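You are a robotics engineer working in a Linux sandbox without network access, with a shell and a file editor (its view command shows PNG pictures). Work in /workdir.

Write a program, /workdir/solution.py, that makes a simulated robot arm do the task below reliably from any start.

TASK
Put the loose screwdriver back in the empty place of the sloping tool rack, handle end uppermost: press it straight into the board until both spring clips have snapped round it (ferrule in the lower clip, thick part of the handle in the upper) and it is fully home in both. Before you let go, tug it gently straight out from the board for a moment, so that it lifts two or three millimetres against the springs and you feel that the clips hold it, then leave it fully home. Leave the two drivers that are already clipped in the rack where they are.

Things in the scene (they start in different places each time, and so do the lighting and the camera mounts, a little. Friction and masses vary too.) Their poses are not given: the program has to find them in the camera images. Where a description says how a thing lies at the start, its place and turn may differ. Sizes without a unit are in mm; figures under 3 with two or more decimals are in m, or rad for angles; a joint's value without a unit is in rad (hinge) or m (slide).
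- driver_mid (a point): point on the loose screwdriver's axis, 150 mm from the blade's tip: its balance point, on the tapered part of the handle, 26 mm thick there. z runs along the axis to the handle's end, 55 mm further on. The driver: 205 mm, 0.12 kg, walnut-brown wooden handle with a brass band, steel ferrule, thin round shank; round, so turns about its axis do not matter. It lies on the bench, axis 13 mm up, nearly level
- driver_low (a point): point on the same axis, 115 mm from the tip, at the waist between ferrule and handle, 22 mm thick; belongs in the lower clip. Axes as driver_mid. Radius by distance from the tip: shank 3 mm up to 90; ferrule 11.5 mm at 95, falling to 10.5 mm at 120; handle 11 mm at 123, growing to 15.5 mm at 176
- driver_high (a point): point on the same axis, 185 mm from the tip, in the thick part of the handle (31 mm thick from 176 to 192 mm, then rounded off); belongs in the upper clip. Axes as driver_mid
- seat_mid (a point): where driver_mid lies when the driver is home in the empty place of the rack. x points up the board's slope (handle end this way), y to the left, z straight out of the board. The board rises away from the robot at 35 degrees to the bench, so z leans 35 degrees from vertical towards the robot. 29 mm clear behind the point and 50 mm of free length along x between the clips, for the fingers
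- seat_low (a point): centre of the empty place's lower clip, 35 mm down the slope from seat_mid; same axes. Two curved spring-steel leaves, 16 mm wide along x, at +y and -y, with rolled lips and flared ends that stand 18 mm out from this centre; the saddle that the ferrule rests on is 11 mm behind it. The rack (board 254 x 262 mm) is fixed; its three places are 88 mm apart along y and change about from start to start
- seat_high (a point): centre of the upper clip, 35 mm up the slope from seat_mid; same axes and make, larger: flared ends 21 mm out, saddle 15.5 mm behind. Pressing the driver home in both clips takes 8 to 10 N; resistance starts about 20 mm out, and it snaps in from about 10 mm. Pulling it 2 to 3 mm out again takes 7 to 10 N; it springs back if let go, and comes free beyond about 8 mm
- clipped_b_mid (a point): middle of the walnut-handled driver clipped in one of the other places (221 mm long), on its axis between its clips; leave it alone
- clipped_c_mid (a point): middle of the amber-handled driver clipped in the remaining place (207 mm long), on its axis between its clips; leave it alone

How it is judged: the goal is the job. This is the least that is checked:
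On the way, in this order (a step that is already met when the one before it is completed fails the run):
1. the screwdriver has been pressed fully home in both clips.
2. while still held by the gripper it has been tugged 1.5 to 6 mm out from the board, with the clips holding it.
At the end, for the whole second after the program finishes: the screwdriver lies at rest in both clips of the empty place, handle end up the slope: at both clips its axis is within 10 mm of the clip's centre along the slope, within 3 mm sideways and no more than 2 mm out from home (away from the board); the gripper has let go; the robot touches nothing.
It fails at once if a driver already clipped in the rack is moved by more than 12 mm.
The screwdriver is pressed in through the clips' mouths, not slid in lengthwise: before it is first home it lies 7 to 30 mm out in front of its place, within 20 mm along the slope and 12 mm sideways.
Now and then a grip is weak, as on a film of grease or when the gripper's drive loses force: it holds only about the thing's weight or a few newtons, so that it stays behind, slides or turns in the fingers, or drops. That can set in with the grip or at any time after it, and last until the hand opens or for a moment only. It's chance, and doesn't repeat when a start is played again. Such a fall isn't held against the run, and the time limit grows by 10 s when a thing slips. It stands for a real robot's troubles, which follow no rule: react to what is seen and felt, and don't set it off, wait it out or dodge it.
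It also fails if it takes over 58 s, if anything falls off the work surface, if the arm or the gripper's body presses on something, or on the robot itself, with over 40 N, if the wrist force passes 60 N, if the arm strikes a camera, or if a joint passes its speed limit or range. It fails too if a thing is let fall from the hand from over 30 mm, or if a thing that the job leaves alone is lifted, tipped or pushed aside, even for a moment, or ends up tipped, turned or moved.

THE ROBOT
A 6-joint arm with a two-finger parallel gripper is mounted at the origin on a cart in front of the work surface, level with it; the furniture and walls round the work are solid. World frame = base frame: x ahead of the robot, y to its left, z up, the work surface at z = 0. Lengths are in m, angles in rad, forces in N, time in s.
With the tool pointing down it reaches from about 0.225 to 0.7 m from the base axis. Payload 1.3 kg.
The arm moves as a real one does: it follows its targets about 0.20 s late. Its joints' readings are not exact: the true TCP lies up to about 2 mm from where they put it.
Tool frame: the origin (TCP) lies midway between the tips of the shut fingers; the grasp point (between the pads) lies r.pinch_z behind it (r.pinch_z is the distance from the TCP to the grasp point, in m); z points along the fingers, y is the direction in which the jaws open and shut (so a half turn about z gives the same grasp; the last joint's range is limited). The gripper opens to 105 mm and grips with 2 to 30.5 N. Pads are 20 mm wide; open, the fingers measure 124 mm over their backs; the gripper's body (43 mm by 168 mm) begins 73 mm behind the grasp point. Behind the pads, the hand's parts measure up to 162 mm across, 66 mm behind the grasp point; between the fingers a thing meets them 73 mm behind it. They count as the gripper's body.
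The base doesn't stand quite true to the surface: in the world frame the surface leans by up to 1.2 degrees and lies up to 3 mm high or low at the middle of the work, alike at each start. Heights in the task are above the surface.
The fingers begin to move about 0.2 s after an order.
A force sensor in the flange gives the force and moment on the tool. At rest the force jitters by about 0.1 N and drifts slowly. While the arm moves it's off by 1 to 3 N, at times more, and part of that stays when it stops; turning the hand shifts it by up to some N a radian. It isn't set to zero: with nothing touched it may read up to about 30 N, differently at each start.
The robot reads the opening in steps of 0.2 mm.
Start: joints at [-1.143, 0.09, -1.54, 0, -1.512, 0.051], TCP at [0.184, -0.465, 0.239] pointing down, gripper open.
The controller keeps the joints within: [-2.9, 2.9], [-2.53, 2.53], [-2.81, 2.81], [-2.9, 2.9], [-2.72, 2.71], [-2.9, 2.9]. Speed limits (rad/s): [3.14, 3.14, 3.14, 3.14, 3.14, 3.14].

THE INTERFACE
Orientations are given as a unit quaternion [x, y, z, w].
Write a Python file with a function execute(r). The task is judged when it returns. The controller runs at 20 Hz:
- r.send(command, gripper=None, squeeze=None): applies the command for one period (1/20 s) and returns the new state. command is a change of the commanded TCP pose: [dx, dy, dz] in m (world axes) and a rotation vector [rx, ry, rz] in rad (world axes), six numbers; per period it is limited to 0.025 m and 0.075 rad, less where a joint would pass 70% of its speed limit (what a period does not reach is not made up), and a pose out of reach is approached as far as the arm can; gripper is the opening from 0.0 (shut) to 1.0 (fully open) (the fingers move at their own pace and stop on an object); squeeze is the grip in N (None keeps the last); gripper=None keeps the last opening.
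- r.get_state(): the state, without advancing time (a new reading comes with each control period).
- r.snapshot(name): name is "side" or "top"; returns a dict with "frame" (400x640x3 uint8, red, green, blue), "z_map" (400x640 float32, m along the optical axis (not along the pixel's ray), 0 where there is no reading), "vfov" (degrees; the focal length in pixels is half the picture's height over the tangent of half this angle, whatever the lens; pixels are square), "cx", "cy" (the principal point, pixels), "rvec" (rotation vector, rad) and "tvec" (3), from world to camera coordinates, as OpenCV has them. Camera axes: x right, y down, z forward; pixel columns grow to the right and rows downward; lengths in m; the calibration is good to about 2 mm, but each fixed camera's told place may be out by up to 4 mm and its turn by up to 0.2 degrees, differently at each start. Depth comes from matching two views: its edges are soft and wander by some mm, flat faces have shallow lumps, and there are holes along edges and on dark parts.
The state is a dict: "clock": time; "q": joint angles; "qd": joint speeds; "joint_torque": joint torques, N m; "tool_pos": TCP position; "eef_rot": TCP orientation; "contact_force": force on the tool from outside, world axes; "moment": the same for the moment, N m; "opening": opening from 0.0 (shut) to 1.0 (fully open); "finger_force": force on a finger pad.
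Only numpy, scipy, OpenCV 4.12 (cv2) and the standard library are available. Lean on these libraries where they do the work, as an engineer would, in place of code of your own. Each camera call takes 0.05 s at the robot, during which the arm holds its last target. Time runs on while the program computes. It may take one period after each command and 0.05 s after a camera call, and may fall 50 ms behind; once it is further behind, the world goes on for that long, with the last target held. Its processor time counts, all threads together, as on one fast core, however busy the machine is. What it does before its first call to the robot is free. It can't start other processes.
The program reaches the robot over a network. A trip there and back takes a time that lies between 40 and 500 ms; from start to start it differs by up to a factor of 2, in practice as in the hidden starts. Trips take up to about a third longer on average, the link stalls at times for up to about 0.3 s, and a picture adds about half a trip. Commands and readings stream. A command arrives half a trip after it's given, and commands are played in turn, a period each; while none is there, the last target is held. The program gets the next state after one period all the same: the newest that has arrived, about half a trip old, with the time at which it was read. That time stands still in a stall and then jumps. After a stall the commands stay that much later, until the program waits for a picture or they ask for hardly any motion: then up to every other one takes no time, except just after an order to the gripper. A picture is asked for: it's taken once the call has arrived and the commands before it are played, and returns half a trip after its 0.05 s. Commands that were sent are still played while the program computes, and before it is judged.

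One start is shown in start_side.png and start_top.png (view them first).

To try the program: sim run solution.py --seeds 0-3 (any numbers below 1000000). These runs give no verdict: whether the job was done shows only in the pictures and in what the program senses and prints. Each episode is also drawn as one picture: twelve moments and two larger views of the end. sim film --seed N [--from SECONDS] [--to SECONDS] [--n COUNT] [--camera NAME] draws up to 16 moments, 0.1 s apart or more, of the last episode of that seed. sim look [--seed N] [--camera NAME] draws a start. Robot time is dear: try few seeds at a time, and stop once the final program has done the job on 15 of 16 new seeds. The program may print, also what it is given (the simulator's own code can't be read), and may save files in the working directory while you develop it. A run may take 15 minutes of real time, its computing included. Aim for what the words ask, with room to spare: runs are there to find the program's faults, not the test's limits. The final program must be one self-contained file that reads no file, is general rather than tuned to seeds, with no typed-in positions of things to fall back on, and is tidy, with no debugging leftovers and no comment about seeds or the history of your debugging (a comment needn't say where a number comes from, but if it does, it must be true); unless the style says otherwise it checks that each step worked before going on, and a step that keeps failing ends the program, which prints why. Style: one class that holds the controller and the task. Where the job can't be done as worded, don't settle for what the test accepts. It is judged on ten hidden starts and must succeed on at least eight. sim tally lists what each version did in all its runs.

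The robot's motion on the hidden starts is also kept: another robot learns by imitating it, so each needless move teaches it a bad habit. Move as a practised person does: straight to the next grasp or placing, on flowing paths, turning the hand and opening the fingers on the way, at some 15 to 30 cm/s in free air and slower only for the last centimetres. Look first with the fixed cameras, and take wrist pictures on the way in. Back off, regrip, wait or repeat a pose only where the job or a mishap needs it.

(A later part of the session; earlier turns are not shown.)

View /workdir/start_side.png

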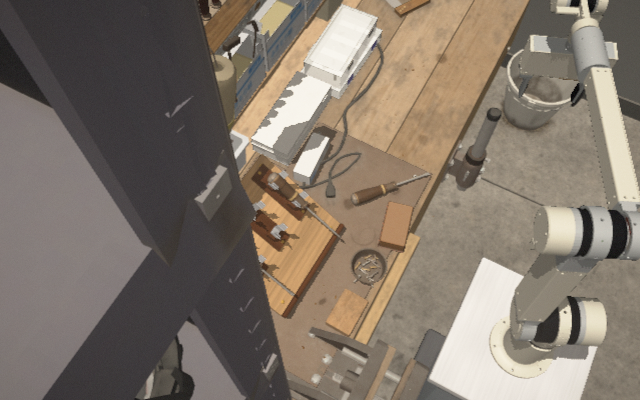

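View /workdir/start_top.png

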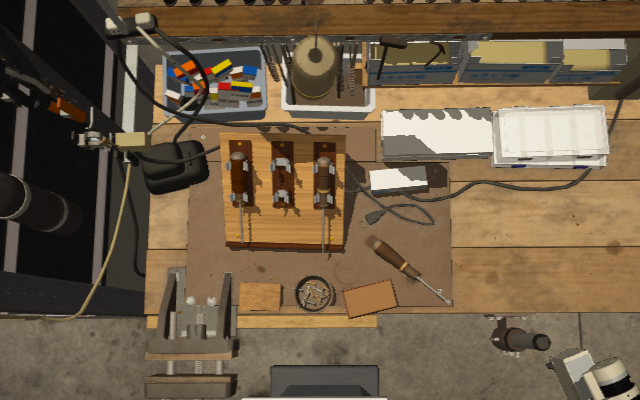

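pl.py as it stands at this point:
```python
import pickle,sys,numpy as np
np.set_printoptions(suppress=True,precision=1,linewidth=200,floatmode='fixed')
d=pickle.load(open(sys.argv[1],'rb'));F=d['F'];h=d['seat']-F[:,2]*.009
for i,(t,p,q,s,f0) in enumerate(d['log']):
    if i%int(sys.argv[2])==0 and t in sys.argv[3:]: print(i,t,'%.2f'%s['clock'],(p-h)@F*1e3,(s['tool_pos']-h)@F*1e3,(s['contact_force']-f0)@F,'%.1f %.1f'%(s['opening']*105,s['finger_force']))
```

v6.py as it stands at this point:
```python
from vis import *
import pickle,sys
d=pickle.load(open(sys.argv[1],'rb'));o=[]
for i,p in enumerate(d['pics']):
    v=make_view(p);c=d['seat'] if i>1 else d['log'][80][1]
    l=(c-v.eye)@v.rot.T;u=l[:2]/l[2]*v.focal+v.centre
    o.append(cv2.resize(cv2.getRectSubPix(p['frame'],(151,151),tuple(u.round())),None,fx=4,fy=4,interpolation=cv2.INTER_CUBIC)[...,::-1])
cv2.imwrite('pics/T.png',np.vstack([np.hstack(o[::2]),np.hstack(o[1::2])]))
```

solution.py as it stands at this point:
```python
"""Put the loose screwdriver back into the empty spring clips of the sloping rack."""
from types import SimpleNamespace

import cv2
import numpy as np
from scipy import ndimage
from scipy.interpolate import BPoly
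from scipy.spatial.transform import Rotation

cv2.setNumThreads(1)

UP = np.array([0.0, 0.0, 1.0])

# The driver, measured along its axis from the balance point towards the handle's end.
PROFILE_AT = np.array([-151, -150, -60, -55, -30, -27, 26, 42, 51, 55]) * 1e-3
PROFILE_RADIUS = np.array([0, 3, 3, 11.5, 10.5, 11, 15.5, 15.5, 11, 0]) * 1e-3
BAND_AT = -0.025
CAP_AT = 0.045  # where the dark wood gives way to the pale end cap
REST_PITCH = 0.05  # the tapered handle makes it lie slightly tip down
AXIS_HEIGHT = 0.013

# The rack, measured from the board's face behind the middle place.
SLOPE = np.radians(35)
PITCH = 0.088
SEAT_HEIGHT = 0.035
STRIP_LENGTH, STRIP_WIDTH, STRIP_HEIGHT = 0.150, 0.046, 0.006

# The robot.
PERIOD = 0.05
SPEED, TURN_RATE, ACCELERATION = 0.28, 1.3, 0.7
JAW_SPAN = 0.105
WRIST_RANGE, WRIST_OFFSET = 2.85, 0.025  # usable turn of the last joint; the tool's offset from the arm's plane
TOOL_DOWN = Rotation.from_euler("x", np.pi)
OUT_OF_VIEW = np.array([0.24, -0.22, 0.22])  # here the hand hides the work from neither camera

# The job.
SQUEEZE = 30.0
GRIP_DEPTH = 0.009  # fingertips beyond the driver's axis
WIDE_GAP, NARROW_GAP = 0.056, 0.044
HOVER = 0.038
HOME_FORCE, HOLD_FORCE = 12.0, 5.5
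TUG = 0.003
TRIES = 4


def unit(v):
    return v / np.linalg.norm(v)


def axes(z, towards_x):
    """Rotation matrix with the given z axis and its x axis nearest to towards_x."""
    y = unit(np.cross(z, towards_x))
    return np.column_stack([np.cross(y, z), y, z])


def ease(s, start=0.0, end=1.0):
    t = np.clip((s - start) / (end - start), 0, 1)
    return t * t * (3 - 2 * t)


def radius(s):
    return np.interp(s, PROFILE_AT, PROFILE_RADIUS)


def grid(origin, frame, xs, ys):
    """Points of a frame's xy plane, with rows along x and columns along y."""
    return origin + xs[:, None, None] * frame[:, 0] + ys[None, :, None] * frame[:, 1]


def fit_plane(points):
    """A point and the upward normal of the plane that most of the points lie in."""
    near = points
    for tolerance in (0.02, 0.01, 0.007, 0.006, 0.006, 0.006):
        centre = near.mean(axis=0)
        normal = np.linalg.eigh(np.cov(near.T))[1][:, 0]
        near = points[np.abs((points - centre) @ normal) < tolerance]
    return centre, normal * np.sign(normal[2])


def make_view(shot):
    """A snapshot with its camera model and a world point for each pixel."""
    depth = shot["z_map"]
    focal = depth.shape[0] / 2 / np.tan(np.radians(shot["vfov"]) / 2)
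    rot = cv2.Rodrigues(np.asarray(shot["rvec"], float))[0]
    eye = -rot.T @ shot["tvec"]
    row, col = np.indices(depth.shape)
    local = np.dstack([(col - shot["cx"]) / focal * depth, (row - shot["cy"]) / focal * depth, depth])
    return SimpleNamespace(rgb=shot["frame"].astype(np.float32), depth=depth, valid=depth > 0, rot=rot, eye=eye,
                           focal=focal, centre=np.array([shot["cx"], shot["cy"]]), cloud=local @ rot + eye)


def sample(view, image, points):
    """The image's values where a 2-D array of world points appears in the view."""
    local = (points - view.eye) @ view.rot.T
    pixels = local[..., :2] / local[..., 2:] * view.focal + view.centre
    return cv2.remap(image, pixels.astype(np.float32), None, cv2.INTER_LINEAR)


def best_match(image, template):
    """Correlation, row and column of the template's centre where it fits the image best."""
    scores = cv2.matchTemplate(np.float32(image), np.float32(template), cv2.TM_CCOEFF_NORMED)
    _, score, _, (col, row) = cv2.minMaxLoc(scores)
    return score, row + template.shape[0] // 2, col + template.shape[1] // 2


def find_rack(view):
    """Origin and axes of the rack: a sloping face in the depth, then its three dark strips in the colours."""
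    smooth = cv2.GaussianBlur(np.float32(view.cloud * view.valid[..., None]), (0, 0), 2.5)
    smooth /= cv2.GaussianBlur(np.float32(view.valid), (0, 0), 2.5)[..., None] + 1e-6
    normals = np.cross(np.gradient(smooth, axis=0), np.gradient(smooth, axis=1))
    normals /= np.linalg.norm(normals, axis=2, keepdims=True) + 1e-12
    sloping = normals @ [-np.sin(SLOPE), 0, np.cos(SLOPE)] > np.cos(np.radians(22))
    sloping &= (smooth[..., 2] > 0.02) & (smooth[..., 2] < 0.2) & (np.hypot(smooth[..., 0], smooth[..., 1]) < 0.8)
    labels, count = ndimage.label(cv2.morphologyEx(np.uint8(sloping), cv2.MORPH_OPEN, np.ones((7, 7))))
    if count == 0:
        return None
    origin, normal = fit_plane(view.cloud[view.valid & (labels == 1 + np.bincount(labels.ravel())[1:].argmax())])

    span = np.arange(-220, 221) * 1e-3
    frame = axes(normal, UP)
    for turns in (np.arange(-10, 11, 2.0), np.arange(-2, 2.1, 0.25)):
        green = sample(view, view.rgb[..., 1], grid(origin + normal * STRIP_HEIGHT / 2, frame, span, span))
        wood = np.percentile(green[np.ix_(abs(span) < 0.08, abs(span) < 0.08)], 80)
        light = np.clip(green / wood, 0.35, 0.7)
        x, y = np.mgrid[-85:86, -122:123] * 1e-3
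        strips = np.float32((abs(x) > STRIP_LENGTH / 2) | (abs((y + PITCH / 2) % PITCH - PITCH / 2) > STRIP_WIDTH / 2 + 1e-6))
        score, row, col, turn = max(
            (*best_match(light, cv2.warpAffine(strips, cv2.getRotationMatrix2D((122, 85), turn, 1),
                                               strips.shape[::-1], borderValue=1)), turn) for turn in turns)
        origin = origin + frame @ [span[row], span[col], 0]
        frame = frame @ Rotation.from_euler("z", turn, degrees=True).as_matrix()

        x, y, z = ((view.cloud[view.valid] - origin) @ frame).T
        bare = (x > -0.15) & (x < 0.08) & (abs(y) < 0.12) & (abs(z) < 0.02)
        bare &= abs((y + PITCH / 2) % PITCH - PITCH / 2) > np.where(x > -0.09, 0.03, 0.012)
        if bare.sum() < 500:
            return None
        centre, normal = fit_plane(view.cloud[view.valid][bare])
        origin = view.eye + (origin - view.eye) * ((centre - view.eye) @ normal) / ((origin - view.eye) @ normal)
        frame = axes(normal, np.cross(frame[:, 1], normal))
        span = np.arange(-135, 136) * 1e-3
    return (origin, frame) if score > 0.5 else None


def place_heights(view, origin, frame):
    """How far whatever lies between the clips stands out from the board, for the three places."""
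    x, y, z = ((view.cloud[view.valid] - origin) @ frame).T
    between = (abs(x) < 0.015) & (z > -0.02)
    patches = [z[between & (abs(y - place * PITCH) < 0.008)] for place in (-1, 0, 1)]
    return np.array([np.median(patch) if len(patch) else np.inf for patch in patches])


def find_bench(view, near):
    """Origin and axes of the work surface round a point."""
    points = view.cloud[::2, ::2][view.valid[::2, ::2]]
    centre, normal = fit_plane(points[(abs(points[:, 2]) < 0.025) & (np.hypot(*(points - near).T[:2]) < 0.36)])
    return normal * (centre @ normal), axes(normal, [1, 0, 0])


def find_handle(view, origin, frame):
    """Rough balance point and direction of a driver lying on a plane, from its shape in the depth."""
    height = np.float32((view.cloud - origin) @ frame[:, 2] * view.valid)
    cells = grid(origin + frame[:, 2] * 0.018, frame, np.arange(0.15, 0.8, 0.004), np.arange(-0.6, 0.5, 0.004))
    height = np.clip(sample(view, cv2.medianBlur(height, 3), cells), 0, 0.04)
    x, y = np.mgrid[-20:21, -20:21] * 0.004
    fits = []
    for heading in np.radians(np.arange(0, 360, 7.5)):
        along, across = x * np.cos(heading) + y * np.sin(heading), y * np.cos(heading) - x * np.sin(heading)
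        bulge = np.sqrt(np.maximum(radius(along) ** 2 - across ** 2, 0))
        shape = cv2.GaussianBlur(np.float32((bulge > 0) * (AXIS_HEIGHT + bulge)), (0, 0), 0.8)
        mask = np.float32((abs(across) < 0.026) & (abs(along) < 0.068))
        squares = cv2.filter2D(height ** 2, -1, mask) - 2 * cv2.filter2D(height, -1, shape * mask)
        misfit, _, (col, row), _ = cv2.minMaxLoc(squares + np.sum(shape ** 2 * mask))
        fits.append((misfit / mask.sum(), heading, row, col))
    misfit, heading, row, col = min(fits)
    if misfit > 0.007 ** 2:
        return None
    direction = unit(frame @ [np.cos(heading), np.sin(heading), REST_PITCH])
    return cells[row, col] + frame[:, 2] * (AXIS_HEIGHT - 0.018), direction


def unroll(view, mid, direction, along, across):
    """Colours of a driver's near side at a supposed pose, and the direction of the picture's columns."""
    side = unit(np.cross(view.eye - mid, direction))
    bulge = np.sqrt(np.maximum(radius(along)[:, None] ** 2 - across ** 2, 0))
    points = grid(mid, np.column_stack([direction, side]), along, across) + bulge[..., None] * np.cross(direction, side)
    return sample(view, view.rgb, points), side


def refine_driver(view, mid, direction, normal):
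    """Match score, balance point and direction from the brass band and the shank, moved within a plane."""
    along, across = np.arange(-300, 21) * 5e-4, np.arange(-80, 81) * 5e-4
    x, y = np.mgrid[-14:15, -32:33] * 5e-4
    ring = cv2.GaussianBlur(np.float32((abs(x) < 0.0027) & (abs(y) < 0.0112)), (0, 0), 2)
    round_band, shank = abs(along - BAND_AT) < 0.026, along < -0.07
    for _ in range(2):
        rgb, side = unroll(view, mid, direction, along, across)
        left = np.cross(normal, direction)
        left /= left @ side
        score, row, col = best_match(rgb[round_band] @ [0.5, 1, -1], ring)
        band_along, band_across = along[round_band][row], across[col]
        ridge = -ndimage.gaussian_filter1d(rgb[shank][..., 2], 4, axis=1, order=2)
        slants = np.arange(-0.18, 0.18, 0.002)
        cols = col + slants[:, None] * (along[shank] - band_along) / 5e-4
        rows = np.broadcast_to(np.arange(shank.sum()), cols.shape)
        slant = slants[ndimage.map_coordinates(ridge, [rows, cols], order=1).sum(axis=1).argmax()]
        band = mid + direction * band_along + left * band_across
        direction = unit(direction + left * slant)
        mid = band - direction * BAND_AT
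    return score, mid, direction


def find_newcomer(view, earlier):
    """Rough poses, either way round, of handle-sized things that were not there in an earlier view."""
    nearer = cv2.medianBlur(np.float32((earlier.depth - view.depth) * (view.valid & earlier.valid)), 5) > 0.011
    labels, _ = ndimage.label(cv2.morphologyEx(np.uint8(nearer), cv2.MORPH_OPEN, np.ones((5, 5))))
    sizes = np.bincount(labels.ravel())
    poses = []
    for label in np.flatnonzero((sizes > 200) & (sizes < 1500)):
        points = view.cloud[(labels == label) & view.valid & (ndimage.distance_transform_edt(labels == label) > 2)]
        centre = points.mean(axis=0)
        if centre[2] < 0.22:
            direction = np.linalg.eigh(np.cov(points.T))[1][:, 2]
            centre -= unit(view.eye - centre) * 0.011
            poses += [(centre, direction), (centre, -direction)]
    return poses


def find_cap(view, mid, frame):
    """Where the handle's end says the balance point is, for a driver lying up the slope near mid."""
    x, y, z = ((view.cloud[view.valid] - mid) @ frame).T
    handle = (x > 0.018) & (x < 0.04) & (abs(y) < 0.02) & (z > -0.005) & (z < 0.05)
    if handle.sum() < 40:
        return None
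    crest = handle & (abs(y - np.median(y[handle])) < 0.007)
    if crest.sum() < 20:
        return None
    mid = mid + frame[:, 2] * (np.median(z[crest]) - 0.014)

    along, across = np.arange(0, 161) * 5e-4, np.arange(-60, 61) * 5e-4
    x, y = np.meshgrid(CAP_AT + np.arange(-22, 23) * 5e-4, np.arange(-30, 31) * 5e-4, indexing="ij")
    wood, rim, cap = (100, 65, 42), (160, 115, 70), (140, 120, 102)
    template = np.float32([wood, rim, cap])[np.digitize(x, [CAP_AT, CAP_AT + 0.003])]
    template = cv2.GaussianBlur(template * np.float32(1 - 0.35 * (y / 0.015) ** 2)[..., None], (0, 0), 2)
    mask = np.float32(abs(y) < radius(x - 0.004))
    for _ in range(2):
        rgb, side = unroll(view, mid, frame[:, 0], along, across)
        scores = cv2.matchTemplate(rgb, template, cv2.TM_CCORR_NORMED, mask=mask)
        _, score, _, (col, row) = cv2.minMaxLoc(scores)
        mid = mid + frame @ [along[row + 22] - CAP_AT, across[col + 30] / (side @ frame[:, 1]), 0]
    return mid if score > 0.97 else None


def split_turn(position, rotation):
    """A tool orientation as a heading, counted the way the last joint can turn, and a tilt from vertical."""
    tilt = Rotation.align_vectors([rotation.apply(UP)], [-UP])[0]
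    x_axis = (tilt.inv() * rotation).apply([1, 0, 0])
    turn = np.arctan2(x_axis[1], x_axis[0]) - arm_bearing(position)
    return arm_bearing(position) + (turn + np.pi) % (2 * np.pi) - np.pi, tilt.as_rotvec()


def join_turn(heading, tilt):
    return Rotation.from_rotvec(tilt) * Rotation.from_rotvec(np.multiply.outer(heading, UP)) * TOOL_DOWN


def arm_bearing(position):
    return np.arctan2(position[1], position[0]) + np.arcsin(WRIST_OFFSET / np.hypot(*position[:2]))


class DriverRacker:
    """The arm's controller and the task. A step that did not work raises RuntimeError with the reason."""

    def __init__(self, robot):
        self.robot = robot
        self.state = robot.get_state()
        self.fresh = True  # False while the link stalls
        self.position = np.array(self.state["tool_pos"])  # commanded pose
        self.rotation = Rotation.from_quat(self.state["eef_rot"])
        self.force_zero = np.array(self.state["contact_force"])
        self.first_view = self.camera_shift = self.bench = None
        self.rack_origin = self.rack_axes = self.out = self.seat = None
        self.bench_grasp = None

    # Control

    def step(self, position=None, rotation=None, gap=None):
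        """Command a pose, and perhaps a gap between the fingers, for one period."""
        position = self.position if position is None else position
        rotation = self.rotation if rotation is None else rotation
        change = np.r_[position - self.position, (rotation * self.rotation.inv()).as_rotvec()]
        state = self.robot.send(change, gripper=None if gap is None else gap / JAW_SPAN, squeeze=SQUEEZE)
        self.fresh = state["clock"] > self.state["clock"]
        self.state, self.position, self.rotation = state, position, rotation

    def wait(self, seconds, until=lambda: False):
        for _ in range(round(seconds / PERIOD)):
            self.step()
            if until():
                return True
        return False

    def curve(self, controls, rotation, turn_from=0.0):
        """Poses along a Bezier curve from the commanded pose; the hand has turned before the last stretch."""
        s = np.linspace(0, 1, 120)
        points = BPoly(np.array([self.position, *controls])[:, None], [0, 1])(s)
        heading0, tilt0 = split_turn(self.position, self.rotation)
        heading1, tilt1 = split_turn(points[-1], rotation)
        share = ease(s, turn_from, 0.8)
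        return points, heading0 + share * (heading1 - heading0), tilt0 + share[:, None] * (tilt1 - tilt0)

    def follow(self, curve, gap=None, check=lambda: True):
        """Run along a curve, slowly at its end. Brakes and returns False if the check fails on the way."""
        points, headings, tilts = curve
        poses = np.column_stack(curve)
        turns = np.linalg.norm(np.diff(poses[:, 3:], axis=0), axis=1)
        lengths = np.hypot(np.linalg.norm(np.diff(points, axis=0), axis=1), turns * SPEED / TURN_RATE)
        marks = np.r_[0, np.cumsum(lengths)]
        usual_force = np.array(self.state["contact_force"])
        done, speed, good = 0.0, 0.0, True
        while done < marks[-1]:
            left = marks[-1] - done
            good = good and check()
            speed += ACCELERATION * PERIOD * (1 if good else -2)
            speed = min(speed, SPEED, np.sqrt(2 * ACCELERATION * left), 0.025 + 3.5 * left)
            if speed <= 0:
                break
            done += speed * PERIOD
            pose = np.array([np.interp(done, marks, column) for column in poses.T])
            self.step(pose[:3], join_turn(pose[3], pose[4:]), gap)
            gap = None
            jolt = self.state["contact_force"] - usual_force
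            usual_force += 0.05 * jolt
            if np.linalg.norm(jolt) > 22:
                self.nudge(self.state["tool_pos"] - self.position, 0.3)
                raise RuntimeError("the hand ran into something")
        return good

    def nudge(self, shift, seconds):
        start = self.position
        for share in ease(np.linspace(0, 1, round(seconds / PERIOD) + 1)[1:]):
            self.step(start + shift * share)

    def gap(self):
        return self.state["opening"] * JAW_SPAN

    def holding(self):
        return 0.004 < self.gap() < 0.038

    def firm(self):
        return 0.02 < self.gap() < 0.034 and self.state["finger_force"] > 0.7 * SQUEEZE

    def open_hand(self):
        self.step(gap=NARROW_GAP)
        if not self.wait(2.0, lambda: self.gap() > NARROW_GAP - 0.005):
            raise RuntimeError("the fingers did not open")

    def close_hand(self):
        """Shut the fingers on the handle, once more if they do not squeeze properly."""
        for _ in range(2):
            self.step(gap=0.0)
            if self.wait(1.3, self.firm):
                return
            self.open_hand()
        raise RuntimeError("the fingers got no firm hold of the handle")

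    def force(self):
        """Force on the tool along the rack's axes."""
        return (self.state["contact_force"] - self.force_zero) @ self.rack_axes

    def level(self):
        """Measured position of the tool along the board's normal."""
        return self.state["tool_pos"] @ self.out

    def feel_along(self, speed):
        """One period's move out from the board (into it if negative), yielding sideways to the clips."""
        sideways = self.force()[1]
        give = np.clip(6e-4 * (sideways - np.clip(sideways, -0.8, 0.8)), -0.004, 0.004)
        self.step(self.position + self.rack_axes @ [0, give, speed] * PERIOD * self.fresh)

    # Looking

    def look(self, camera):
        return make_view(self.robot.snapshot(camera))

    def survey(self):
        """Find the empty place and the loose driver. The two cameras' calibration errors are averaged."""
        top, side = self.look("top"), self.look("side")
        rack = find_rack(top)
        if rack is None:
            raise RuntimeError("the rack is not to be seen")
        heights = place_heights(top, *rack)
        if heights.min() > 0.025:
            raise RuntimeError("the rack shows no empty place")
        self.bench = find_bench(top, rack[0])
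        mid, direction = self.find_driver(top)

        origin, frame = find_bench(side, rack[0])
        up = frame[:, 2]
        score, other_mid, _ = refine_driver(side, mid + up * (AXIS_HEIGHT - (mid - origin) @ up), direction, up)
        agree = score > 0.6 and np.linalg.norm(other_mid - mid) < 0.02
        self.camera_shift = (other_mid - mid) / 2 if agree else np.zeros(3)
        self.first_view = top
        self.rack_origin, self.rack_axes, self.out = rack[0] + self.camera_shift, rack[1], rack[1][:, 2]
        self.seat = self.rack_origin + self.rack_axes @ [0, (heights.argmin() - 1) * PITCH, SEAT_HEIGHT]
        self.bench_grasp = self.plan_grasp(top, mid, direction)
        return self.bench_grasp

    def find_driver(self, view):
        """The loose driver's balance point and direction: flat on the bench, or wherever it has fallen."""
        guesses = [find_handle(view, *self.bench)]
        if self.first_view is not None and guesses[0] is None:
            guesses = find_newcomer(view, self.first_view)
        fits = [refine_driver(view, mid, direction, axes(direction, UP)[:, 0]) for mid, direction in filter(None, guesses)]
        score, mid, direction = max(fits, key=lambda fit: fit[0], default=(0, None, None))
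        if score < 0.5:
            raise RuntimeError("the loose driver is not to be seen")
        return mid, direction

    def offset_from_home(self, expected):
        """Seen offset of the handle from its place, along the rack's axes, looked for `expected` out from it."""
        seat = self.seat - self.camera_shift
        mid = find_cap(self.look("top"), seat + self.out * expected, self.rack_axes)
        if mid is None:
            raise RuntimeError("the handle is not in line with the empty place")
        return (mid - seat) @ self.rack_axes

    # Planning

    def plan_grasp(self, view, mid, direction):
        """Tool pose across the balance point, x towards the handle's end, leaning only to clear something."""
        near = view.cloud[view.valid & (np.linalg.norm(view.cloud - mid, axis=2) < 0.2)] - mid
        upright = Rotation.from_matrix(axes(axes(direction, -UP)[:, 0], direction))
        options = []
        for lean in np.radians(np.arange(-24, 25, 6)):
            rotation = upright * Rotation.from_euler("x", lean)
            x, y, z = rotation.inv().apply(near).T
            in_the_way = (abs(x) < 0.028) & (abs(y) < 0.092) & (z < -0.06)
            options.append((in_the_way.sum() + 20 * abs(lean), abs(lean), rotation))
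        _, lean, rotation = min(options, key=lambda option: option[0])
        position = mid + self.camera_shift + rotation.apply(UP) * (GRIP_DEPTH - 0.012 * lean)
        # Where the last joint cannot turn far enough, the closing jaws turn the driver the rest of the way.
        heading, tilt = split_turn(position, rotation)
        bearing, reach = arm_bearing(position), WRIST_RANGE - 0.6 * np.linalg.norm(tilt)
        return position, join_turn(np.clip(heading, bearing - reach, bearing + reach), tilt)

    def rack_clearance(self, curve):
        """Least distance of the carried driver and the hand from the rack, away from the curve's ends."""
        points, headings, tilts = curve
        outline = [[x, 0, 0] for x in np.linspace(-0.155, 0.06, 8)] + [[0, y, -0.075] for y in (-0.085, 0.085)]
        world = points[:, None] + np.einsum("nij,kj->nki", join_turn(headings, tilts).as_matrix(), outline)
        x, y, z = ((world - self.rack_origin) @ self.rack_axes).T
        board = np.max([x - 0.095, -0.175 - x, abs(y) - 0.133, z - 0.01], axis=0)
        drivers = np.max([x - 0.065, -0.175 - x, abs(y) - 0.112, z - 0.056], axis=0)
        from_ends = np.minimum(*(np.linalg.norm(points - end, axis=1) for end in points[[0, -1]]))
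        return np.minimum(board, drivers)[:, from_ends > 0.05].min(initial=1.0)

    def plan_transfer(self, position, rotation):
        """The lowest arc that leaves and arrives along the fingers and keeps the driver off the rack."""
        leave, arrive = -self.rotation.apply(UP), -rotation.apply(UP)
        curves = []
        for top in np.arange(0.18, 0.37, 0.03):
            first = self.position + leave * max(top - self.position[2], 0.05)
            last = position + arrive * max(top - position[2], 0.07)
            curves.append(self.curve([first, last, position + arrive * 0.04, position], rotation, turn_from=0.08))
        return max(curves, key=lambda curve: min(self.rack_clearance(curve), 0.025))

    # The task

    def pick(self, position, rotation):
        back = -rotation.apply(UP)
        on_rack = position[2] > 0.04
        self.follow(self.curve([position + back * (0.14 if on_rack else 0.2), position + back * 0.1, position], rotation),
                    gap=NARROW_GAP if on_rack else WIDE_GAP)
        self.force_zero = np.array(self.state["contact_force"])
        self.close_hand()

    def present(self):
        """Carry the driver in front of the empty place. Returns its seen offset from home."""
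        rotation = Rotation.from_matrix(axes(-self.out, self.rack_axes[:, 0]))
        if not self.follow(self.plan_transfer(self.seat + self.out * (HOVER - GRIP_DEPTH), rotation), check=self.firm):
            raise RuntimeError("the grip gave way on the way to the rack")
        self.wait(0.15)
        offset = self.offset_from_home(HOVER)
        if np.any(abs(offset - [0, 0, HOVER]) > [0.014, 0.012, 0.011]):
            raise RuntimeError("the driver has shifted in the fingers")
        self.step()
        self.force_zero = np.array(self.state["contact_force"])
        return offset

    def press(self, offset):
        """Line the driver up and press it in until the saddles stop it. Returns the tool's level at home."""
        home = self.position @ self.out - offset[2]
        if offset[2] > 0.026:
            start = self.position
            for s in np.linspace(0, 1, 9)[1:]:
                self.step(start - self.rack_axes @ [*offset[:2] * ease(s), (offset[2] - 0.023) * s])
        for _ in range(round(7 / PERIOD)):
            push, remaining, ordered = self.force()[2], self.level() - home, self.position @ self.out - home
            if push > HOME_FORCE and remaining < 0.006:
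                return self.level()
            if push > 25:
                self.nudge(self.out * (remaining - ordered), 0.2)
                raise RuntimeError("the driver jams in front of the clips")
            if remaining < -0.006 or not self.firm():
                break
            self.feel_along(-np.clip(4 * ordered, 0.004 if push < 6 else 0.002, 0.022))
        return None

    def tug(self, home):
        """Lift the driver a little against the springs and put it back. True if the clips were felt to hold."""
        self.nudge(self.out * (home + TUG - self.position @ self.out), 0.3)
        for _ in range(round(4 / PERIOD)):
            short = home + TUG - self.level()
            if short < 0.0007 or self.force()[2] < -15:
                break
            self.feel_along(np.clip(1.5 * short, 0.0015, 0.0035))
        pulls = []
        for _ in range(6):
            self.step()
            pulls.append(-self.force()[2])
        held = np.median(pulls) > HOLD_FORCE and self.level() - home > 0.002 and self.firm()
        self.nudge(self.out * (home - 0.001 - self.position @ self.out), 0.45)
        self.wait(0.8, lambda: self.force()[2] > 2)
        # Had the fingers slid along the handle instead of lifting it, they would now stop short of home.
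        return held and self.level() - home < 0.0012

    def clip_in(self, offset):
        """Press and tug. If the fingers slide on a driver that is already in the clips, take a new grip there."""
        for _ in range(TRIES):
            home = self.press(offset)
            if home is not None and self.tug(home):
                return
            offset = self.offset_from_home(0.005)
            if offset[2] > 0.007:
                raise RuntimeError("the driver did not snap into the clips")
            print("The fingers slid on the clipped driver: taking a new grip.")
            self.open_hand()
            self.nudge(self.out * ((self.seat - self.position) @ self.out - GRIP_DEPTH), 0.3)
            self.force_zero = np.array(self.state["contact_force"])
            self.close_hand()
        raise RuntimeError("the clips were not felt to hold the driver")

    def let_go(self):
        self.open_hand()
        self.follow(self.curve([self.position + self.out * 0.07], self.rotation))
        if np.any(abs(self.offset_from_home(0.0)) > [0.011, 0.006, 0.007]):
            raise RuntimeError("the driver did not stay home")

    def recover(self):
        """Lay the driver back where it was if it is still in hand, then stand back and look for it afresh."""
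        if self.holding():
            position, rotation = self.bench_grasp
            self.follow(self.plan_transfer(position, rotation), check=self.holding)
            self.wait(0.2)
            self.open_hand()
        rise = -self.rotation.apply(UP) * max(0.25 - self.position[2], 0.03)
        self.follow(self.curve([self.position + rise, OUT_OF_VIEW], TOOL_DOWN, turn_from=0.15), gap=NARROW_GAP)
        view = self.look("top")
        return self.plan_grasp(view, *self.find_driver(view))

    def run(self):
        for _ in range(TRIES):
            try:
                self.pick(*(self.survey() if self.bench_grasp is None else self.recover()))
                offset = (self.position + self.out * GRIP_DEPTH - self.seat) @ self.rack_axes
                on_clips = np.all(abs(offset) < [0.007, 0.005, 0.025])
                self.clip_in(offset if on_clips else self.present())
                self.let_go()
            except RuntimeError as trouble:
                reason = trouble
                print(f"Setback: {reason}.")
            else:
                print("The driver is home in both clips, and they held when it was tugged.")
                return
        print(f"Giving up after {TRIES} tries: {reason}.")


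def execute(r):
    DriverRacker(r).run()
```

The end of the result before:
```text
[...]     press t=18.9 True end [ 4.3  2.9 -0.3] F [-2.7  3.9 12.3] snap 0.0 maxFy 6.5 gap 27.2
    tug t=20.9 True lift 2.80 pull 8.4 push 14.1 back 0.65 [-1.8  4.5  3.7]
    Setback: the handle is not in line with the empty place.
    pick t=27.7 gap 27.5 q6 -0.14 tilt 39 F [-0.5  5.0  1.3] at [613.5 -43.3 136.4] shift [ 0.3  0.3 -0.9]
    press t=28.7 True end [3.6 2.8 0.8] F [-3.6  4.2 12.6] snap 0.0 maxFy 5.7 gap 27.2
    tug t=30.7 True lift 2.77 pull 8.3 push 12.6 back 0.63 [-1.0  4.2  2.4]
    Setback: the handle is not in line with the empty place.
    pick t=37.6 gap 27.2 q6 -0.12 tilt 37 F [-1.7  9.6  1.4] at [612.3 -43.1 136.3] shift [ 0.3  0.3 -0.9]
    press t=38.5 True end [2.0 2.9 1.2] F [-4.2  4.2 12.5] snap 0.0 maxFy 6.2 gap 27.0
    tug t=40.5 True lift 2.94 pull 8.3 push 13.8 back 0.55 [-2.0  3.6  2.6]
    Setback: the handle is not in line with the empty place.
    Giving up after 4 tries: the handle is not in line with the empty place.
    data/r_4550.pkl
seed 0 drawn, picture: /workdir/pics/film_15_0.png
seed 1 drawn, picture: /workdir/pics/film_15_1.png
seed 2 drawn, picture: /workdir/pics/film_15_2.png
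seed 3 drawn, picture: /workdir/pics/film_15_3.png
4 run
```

```bash
cd /workdir; cat > v7.py <<'E'
import pickle,sys,glob
src=open('solution.py').read().replace("    return mid if score > 0.97 else None","    print('score %.3f'%score,handle.sum(),crest.sum(),end=' ');return mid")
exec(src)
np.set_printoptions(suppress=True,precision=1)
o={}
for f in sys.argv[1:]:
    d=pickle.load(open(f,'rb'));F=d['F'];seat=d['seat']-d['sh'];seen=set()
    for t,c,p in d['pics']:
        if t in('present','let_go') and t not in seen:
            seen.add(t);v=make_view(p);e=seat+F[:,2]*HOVER*(t=='present');m=find_cap(v,e,F);print(f,t,None if m is None else (m-seat)@F*1e3)
            im=np.uint8(unroll(v,e if m is None else m,F[:,0],np.arange(75,-45,-.25)*1e-3,np.arange(35,-35,-.25)*1e-3)[0])[...,::-1].copy();im[120,::5]=255;im[::5,[78,202]]=255
            o.setdefault(t,[]).append(im)
cv2.imwrite('pics/T.png',np.vstack([np.hstack(x) for x in o.values()]))
E
python3 v7.py data/r_{4383,5190,3822,4550}.pkl; python3 pl.py data/r_5190.pkl 2 press tug let_go
```

View /workdir/pics/T.png

```text
score 0.988 133 72 data/r_4383.pkl present [ 0.  -0.5 39.7]
score 0.963 170 64 data/r_4383.pkl let_go [-43.    1.    1.9]
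score 0.994 155 75 data/r_5190.pkl present [-2.  -2.5 40.4]
score 0.970 189 74 data/r_5190.pkl let_go [ 2.  -1.   1.6]
score 0.971 141 72 data/r_3822.pkl present [-1.5  2.5 36.4]
score 0.954 170 70 data/r_3822.pkl let_go [ 1.5  4.5 -0.5]
score 0.990 149 77 data/r_4550.pkl present [-3.  -6.  38.2]
score 0.965 180 72 data/r_4550.pkl let_go [0.  1.  1.6]
134 press 7.83 [ 0.1  0.1 35.8] [ 0.9 -0.8 39.4] [0.1 0.3 0.2] 27.2 29.9
136 press 7.92 [ 0.6  0.8 31.5] [ 0.9 -0.7 39.2] [-0.3 -0.2  0.1] 27.2 29.9
138 press 8.03 [ 1.4  1.7 27.1] [ 1.1 -0.6 38.8] [-0.2 -0.2  0.3] 27.2 29.9
140 press 8.12 [ 1.9  2.4 22.7] [ 1.4 -0.3 36.8] [ 0.1 -0.1  0.0] 27.2 29.9
142 press 8.22 [ 2.0  2.5 19.5] [ 1.7  0.2 33.0] [-0.7  0.3  0.2] 27.2 29.9
144 press 8.33 [ 2.0  2.5 17.3] [ 2.1  1.0 28.4] [-0.5 -0.2  0.1] 27.2 29.9
146 press 8.43 [ 2.0  2.5 15.1] [ 2.5  1.5 24.6] [-0.8 -0.0  0.1] 27.2 29.9
148 press 8.53 [ 2.0  2.5 12.9] [ 2.7  1.9 21.5] [-0.9 -0.4  1.1] 27.2 29.9
150 press 8.62 [ 2.0  2.5 10.7] [ 3.6  2.2 19.5] [-0.7 -1.9  4.7] 27.2 30.0
152 press 8.72 [2.0 2.4 8.5] [ 4.4  2.5 17.8] [-0.6 -3.0  5.6] 27.2 29.9
154 press 8.82 [2.0 2.3 6.3] [ 4.8  2.6 15.8] [-0.2 -3.7  6.8] 27.2 29.9
156 press 8.92 [2.0 2.1 4.1] [ 5.0  2.5 13.7] [-0.2 -2.8  7.0] 27.2 29.9
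158 press 9.03 [2.0 2.0 1.9] [ 4.6  2.3 11.0] [ 1.2 -3.1  4.5] 27.2 29.9
160 press 9.12 [2.0 1.9 0.3] [3.7 2.2 8.1] [ 1.1 -1.7  4.7] 27.2 29.9
162 press 9.22 [ 2.0  1.8 -0.7] [2.9 1.9 5.9] [-1.1 -1.7 12.6] 27.2 30.0
164 press 9.32 [ 2.0  1.8 -1.3] [3.2 1.8 4.1] [-1.2 -1.2  9.4] 27.2 30.0
166 press 9.43 [ 2.0  1.7 -1.7] [2.3 1.7 1.7] [-0.4 -1.1  4.2] 27.2 29.9
168 press 9.53 [ 2.0  1.7 -2.0] [1.9 1.6 0.6] [-4.6 -2.0 14.3] 27.2 30.1
170 tug 9.62 [ 2.0  1.7 -0.6] [2.0 1.6 0.6] [-5.9 -2.0 18.9] 27.2 30.1
172 tug 9.72 [2.0 1.7 2.2] [2.2 1.6 0.5] [-6.1 -2.2 20.0] 27.2 30.2
174 tug 9.82 [2.0 1.7 3.6] [2.3 1.6 0.5] [-6.9 -1.8 20.9] 27.2 30.2
176 tug 9.93 [2.0 1.6 4.0] [2.3 1.6 0.5] [-5.4 -1.2 19.2] 27.2 30.1
178 tug 10.03 [2.0 1.6 4.3] [2.2 1.6 0.7] [-2.1 -0.3  7.2] 27.2 30.0
180 tug 10.12 [2.0 1.6 4.7] [2.2 1.5 0.9] [ 1.6 -0.1 -2.1] 27.2 29.9
182 tug 10.22 [2.0 1.6 5.0] [1.6 1.3 1.4] [ 2.0 -1.0 -7.3] 27.2 29.9
184 tug 10.33 [2.0 1.6 5.4] [0.6 1.1 2.1] [ 0.8  0.2 -8.0] 27.2 29.9
186 tug 10.43 [2.0 1.6 5.6] [0.3 1.1 2.7] [ 1.3  1.1 -8.9] 27.2 29.9
188 tug 10.53 [2.0 1.6 5.7] [-0.0  1.0  3.1] [ 0.6  1.3 -8.8] 27.2 29.9
190 tug 10.62 [2.0 1.6 5.7] [-0.1  0.9  3.6] [-0.5  0.7 -6.0] 27.2 30.0
192 tug 10.72 [2.0 1.6 5.7] [0.3 0.9 4.2] [  0.0   1.3 -10.0] 27.2 29.9
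194 tug 10.82 [2.0 1.6 5.7] [0.3 0.9 4.4] [  0.2   1.5 -10.1] 27.2 29.9
196 tug 10.93 [2.0 1.6 5.0] [0.3 0.9 4.5] [  0.5   1.4 -10.1] 27.2 29.9
198 tug 11.03 [2.0 1.6 3.2] [0.3 0.9 4.5] [  0.7   1.6 -10.3] 27.2 29.9
200 tug 11.12 [2.0 1.6 1.2] [0.3 0.9 4.5] [  0.6   1.5 -10.2] 27.2 29.9
202 tug 11.22 [ 2.0  1.6 -0.1] [0.3 0.9 4.5] [  0.3   1.3 -10.1] 27.2 29.9
204 tug 11.32 [ 2.0  1.6 -0.4] [0.4 0.9 4.4] [-1.6  0.9 -7.1] 27.2 30.0
206 tug 11.43 [ 2.0  1.6 -0.4] [0.8 1.1 3.6] [-0.7 -0.6 -3.3] 27.2 30.0
208 tug 11.53 [ 2.0  1.6 -0.4] [1.5 1.1 2.4] [-1.1 -0.2 -2.5] 27.2 30.0
210 tug 11.62 [ 2.0  1.6 -0.4] [2.3 1.2 1.6] [-0.9 -0.5 -3.9] 27.2 29.9
212 tug 11.72 [ 2.0  1.6 -0.4] [2.5 1.0 1.1] [-0.7 -0.2 -3.6] 27.2 29.9
214 tug 11.82 [ 2.0  1.6 -0.4] [2.6 1.1 0.9] [-2.2 -0.3 -1.0] 27.2 30.0
216 tug 11.93 [ 2.0  1.6 -0.4] [2.6 1.0 0.9] [-2.7 -0.1  0.3] 27.2 30.0
218 tug 12.03 [ 2.0  1.6 -0.4] [2.7 1.1 0.9] [-3.1 -0.2  1.1] 27.2 30.0
220 let_go 12.12 [ 2.0  1.6 -0.4] [2.7 1.1 0.9] [-3.2 -0.3  1.4] 27.2 30.0
222 let_go 12.22 [ 2.0  1.6 -0.4] [2.8 1.1 0.8] [-3.5 -0.3  2.6] 27.2 30.0
224 let_go 12.33 [ 2.0  1.6 -0.4] [2.9 1.1 0.8] [-3.4 -0.3  2.6] 27.2 30.0
226 let_go 12.43 [ 2.0  1.6 -0.4] [2.9 1.1 0.8] [-3.4 -0.2  3.4] 27.5 10.9
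228 let_go 12.53 [ 2.0  1.6 -0.4] [5.6 1.2 1.6] [0.4 0.1 1.4] 40.3 0.0
230 let_go 12.62 [2.0 1.6 4.9] [6.1 1.2 1.8] [0.3 0.4 1.1] 43.6 0.0
232 let_go 12.72 [ 2.0  1.6 17.1] [6.1 1.1 1.8] [0.1 0.4 1.0] 44.1 0.0
234 let_go 12.83 [ 2.0  1.6 34.8] [5.9 1.1 1.8] [0.7 0.3 0.9] 44.1 0.0
236 let_go 12.93 [ 2.0  1.6 48.2] [5.3 0.2 6.0] [1.0 0.6 0.1] 44.1 0.0
238 let_go 13.03 [ 2.0  1.6 57.3] [ 4.7 -0.7 17.3] [0.4 0.2 1.1] 44.1 0.0
240 let_go 13.13 [ 2.0  1.6 63.5] [ 5.4 -0.7 32.1] [1.1 0.5 1.4] 44.1 0.0
242 let_go 13.22 [ 2.0  1.6 67.8] [ 6.1 -0.6 44.4] [0.9 0.0 0.5] 44.1 0.0
244 let_go 13.32 [ 2.0  1.6 69.6] [ 5.7 -0.3 54.7] [0.6 0.5 0.1] 44.1 0.0
```

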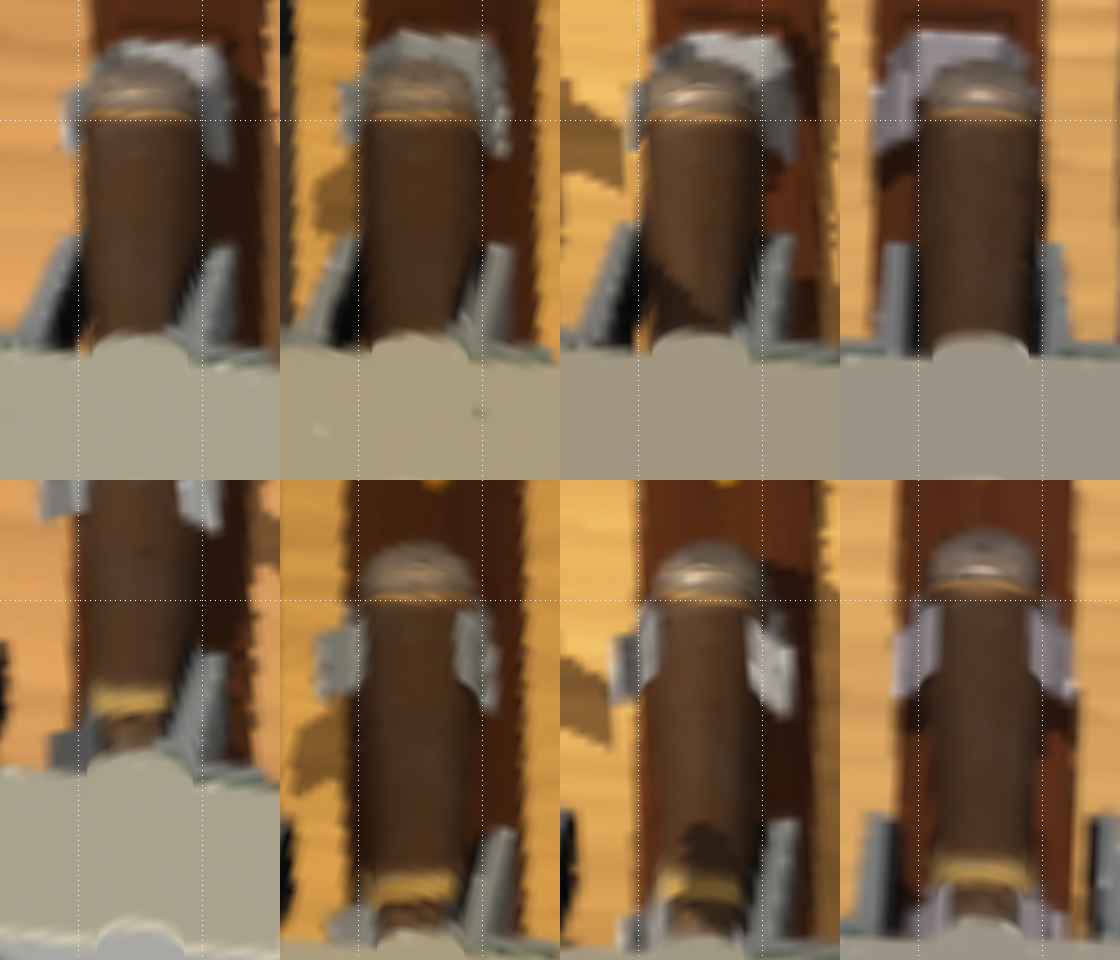

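```bash
cd /workdir; python3 - <<'E'
s=open('solution.py').read()
def rep(a,b):
    global s
    assert s.count(a)==1,a
    s=s.replace(a,b)
rep("from types import","from collections import deque\nfrom types import")
rep("np.median(z[crest]) - 0.014)","np.median(z[crest]) - PROFILE_RADIUS.max())")
rep("np.arange(0, 161) * 5e-4, np.arange(-60, 61)","np.arange(24, 157) * 5e-4, np.arange(-60, 61)")
rep("mask = np.float32(abs(y) < radius(x - 0.004))","mask = np.float32(abs(y) < np.where(x < CAP_AT - 0.001, 0.008, 0.015))  # the clip's lips may cover the sides")
rep("""    template = cv2.GaussianBlur(template * np.float32(1 - 0.35 * (y / 0.015) ** 2)[..., None], (0, 0), 2)
""","""    template = cv2.GaussianBlur(template * np.float32(1 - 0.35 * (y / 0.015) ** 2)[..., None], (0, 0), 2)
    tones = np.float32([[0, 1, 0], [2, 0, -2]])  # brightness and warmth
""")
rep("cv2.matchTemplate(rgb, template, cv2.TM_CCORR_NORMED, mask=mask)","cv2.matchTemplate(rgb @ tones.T, template @ tones.T, cv2.TM_CCOEFF_NORMED, mask=mask)")
rep("score > 0.97","score > 0.6")
rep("""        self.fresh = True  # False while the link stalls
""","""        self.fresh = True  # False while the link stalls
        self.recent = deque([self.state], maxlen=3)
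""")
rep("""state, position, rotation
""","""state, position, rotation
        if self.fresh:
            self.recent.append(state)
""")
rep("""    def firm(self):
        return 0.02 < self.gap() < 0.034 and self.state["finger_force"] > 0.7 * SQUEEZE
""","""    def firm(self, readings=any):
        \"\"\"Whether any (or all) of the last few readings show a full squeeze on something as thick as the handle.\"\"\"
        return readings(0.02 < state["opening"] * JAW_SPAN < 0.033 and state["finger_force"] > 0.7 * SQUEEZE
                        for state in self.recent)
""")
rep("self.wait(1.3, self.firm)","self.wait(1.5, lambda: self.firm(all))")
rep("""            if push > HOME_FORCE and remaining < 0.006:
""","""            stopped = np.ptp([state["tool_pos"] @ self.out for state in self.recent]) < 0.0002
            if push > HOME_FORCE and stopped and remaining < 0.005:
""")
rep("if push > 25:","if push > 30:")
rep("""            self.feel_along(-np.clip(4 * ordered, 0.004 if push < 6 else 0.002, 0.022))""",
"""            self.feel_along(-np.clip(4 * ordered, np.interp(push, [5, 18], [0.004, 0.0005]), 0.022))""")
rep("""        home = self.position @ self.out - offset[2]
""","""        home = self.level() - offset[2]
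""")
rep("""            poses += [(centre, direction), (centre, -direction)]""","""            poses += [(centre, unit(way * direction - REST_PITCH * axes(direction, UP)[:, 0])) for way in (1, -1)]""")
rep("np.clip(6e-4 * (sideways - np.clip(sideways, -0.8, 0.8)), -0.004, 0.004)","np.clip(4e-4 * (sideways - np.clip(sideways, -1, 1)), -0.003, 0.003)")
rep("TUG = 0.003\n","TUG = 0.0033  # of the hand; about 0.6 mm of it is taken up by the give in the grip and the saddles\n")
open('solution.py','w').write(s)
E
sed -i 's/score > 0.97/score > 0.6/; s/ and t not in seen//; s/o.setdefault(t,\[\])/o.setdefault(sum(map(len,o.values()))\/\/8,[])/' v7.py
python3 v7.py data/r_{4383,5190,3822,4550}.pkl; python3 pl.py data/r_4550.pkl 1 present press | sed -n '25,70p'
```

View /workdir/pics/T.png

```text
score 0.798 133 72 data/r_4383.pkl present [-0.5 -0.5 38.2]
score 0.770 170 64 data/r_4383.pkl let_go [-0.   1.5  0.4]
score 0.785 164 68 data/r_4383.pkl let_go [ 0.  2. -1.]
score 0.777 166 67 data/r_4383.pkl let_go [ 0.5  2.  -0.2]
score 0.815 155 75 data/r_5190.pkl present [-2.5 -2.5 38.9]
score 0.782 189 74 data/r_5190.pkl let_go [ 1.  -0.   0.1]
score 0.745 141 72 data/r_3822.pkl present [-3.   4.  34.9]
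score 0.663 170 70 data/r_3822.pkl let_go [-0.   3.5 -2. ]
score 0.660 152 68 data/r_3822.pkl let_go [-0.   3.5 -2.7]
score 0.658 163 65 data/r_3822.pkl let_go [ 0.5  3.5 -1.5]
score 0.821 149 77 data/r_4550.pkl present [-3.  -5.  36.7]
score 0.794 180 72 data/r_4550.pkl let_go [ 2.  -0.   0.1]
score 0.808 182 75 data/r_4550.pkl let_go [ 1.5 -0.   1. ]
score 0.802 180 76 data/r_4550.pkl let_go [-0.   0.  -0.4]
score 0.813 181 71 data/r_4550.pkl let_go [-0.  -0.   1.1]
85 present 5.11 [-23.5 -71.8  84.9] [ -51.6 -139.6   71.9] [-0.5 -0.8 -0.7] 28.0 29.7
86 present 5.16 [-19.6 -61.1  84.9] [ -46.5 -128.9   75.1] [-0.4 -0.0 -0.9] 28.0 29.7
87 present 5.21 [-15.9 -50.6  84.3] [ -41.5 -118.2   77.8] [-1.5 -0.2 -0.4] 28.0 29.7
88 present 5.26 [-12.3 -40.1  82.9] [ -36.8 -107.5   80.0] [ 0.1 -0.7 -0.8] 28.0 29.7
89 present 5.31 [ -8.9 -29.7  80.5] [-32.3 -96.7  81.7] [-0.2 -0.0 -1.2] 28.0 29.7
90 present 5.36 [ -6.0 -20.7  77.1] [-27.9 -86.0  82.9] [ 0.2  0.6 -0.3] 28.0 29.7
91 present 5.41 [ -3.8 -13.4  72.9] [-23.7 -75.3  83.5] [-0.4  0.3 -0.2] 28.0 29.7
92 present 5.46 [-2.1 -7.7 67.8] [-19.7 -64.7  83.6] [-0.5  0.8  0.0] 28.0 29.7
93 present 5.51 [-1.1 -3.9 62.3] [-15.9 -54.1  82.9] [-1.5  0.5 -1.1] 28.0 29.7
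94 present 5.56 [-0.5 -1.8 57.1] [-12.5 -43.9  81.5] [-0.2  0.4 -1.2] 28.0 29.7
95 present 5.61 [-0.2 -0.8 52.6] [ -9.5 -34.3  79.4] [-0.4  0.3 -0.3] 28.0 29.7
96 present 5.66 [-0.1 -0.3 48.9] [ -7.1 -25.5  76.4] [-0.9  0.8  0.3] 28.0 29.7
97 present 5.71 [-0.0 -0.1 45.7] [ -5.1 -18.1  72.6] [-0.4  1.9  0.7] 28.0 29.7
98 present 5.76 [-0.0 -0.0 43.1] [ -3.0 -12.3  69.4] [-0.5  1.1 -0.1] 28.0 29.7
99 present 5.81 [-0.0 -0.0 41.0] [-0.4 -8.0 66.4] [-0.7  0.9 -0.1] 28.0 29.7
100 present 5.86 [-0.0 -0.0 39.2] [ 1.3 -5.1 62.9] [-1.0  0.6 -0.4] 28.0 29.7
101 present 5.91 [-0.0  0.0 38.0] [ 1.7 -3.3 58.6] [-1.8  1.1 -0.2] 28.0 29.7
102 present 5.96 [-0.0  0.0 38.0] [ 1.0 -2.1 54.1] [-0.3  0.5 -0.7] 28.0 29.7
103 present 6.01 [-0.0  0.0 38.0] [-0.1 -1.5 49.8] [-1.5  1.0 -0.5] 28.0 29.7
104 present 6.06 [-0.0  0.0 38.0] [-1.2 -1.1 46.1] [-0.9  0.6  0.3] 28.0 29.7
105 present 6.35 [-0.0  0.0 38.0] [ 0.0 -0.8 39.1] [-1.0  1.1 -0.7] 28.0 29.7
106 press 6.40 [ 0.1  0.3 36.1] [ 0.4 -0.8 39.1] [ 0.3 -0.3  0.1] 28.0 29.7
107 press 6.45 [ 0.5  0.9 34.2] [ 0.6 -0.8 39.1] [ 0.1 -0.5  0.6] 28.0 29.7
108 press 6.50 [ 0.9  1.9 32.3] [ 0.7 -0.7 39.1] [ 0.2 -0.1  0.3] 28.0 29.7
109 press 6.55 [ 1.5  3.0 30.4] [ 0.8 -0.7 39.0] [-0.1 -0.4  0.3] 28.0 29.7
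110 press 6.60 [ 2.1  4.1 28.5] [ 1.0 -0.6 38.6] [ 0.5 -0.2  1.0] 28.0 29.7
111 press 6.65 [ 2.5  5.1 26.6] [ 1.3 -0.4 37.8] [ 0.4 -0.0  0.6] 28.0 29.7
112 press 6.70 [ 2.9  5.7 24.7] [ 1.5  0.0 36.5] [ 0.1 -0.2  0.8] 28.0 29.7
113 press 6.75 [ 3.0  6.0 22.8] [ 1.8  0.7 34.9] [ 0.5 -0.1  0.3] 28.0 29.7
114 press 6.80 [ 3.0  6.0 21.7] [ 2.1  1.5 33.1] [-0.2 -0.9  0.3] 28.0 29.7
115 press 6.85 [ 3.0  6.0 20.6] [ 2.5  2.5 31.3] [-0.7 -0.5  0.2] 28.0 29.7
116 press 6.90 [ 3.0  6.0 19.5] [ 2.9  3.4 29.4] [-0.3 -0.5 -0.1] 28.0 29.7
117 press 6.95 [ 3.0  6.0 18.4] [ 3.2  4.2 27.6] [-0.5 -0.3  0.1] 28.0 29.7
118 press 6.99 [ 3.0  6.0 17.3] [ 3.5  4.7 26.2] [ 0.2 -0.8  0.4] 28.0 29.7
119 press 7.05 [ 3.0  6.0 16.2] [ 3.9  5.0 24.6] [ 0.2 -1.0  2.3] 28.0 29.7
120 press 7.10 [ 3.0  6.0 15.1] [ 4.4  4.9 23.6] [-0.3 -1.4  4.1] 28.0 29.7
121 press 7.15 [ 3.0  6.0 14.0] [ 5.0  4.8 22.8] [-0.2 -1.9  4.2] 28.0 29.7
122 press 7.20 [ 3.0  5.9 12.9] [ 5.6  4.7 21.9] [-0.0 -2.0  5.8] 28.0 29.7
123 press 7.25 [ 3.0  5.9 11.8] [ 5.9  4.6 20.9] [ 0.5 -2.4  6.0] 27.7 29.6
124 press 7.30 [ 3.0  5.9 10.7] [ 6.0  4.5 19.8] [ 0.0 -2.1  7.4] 27.7 29.6
125 press 7.32 [3.0 5.8 9.6] [ 5.9  4.4 19.5] [-0.6 -3.0  7.3] 27.7 29.6
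126 press 7.32 [3.0 5.8 8.5] [ 5.9  4.4 19.5] [-0.6 -3.0  7.3] 27.7 29.6
127 press 7.45 [3.0 5.8 8.5] [ 6.0  4.4 16.4] [ 0.6 -2.5  7.0] 27.7 29.6
128 press 7.50 [3.0 5.7 7.4] [ 5.7  4.5 15.1] [ 1.7 -2.8  4.9] 27.7 29.5
129 press 7.55 [3.0 5.6 6.3] [ 5.3  4.6 13.9] [ 1.2 -3.0  5.3] 27.7 29.6
130 press 7.60 [3.0 5.6 5.2] [ 4.7  4.7 12.7] [ 1.7 -3.4  5.2] 27.7 29.6
Traceback (most recent call last):
  File "/workdir/v7.py", line 13, in <module>
    cv2.imwrite('pics/T.png',np.vstack([np.hstack(x) for x in o.values()]))
                             ~~~~~~~~~^^^^^^^^^^^^^^^^^^^^^^^^^^^^^^^^^^^^
ValueError: all the input array dimensions except for the concatenation axis must match exactly, but along dimension 1, the array at index 0 has size 2240 and the array at index 1 has size 1960
```

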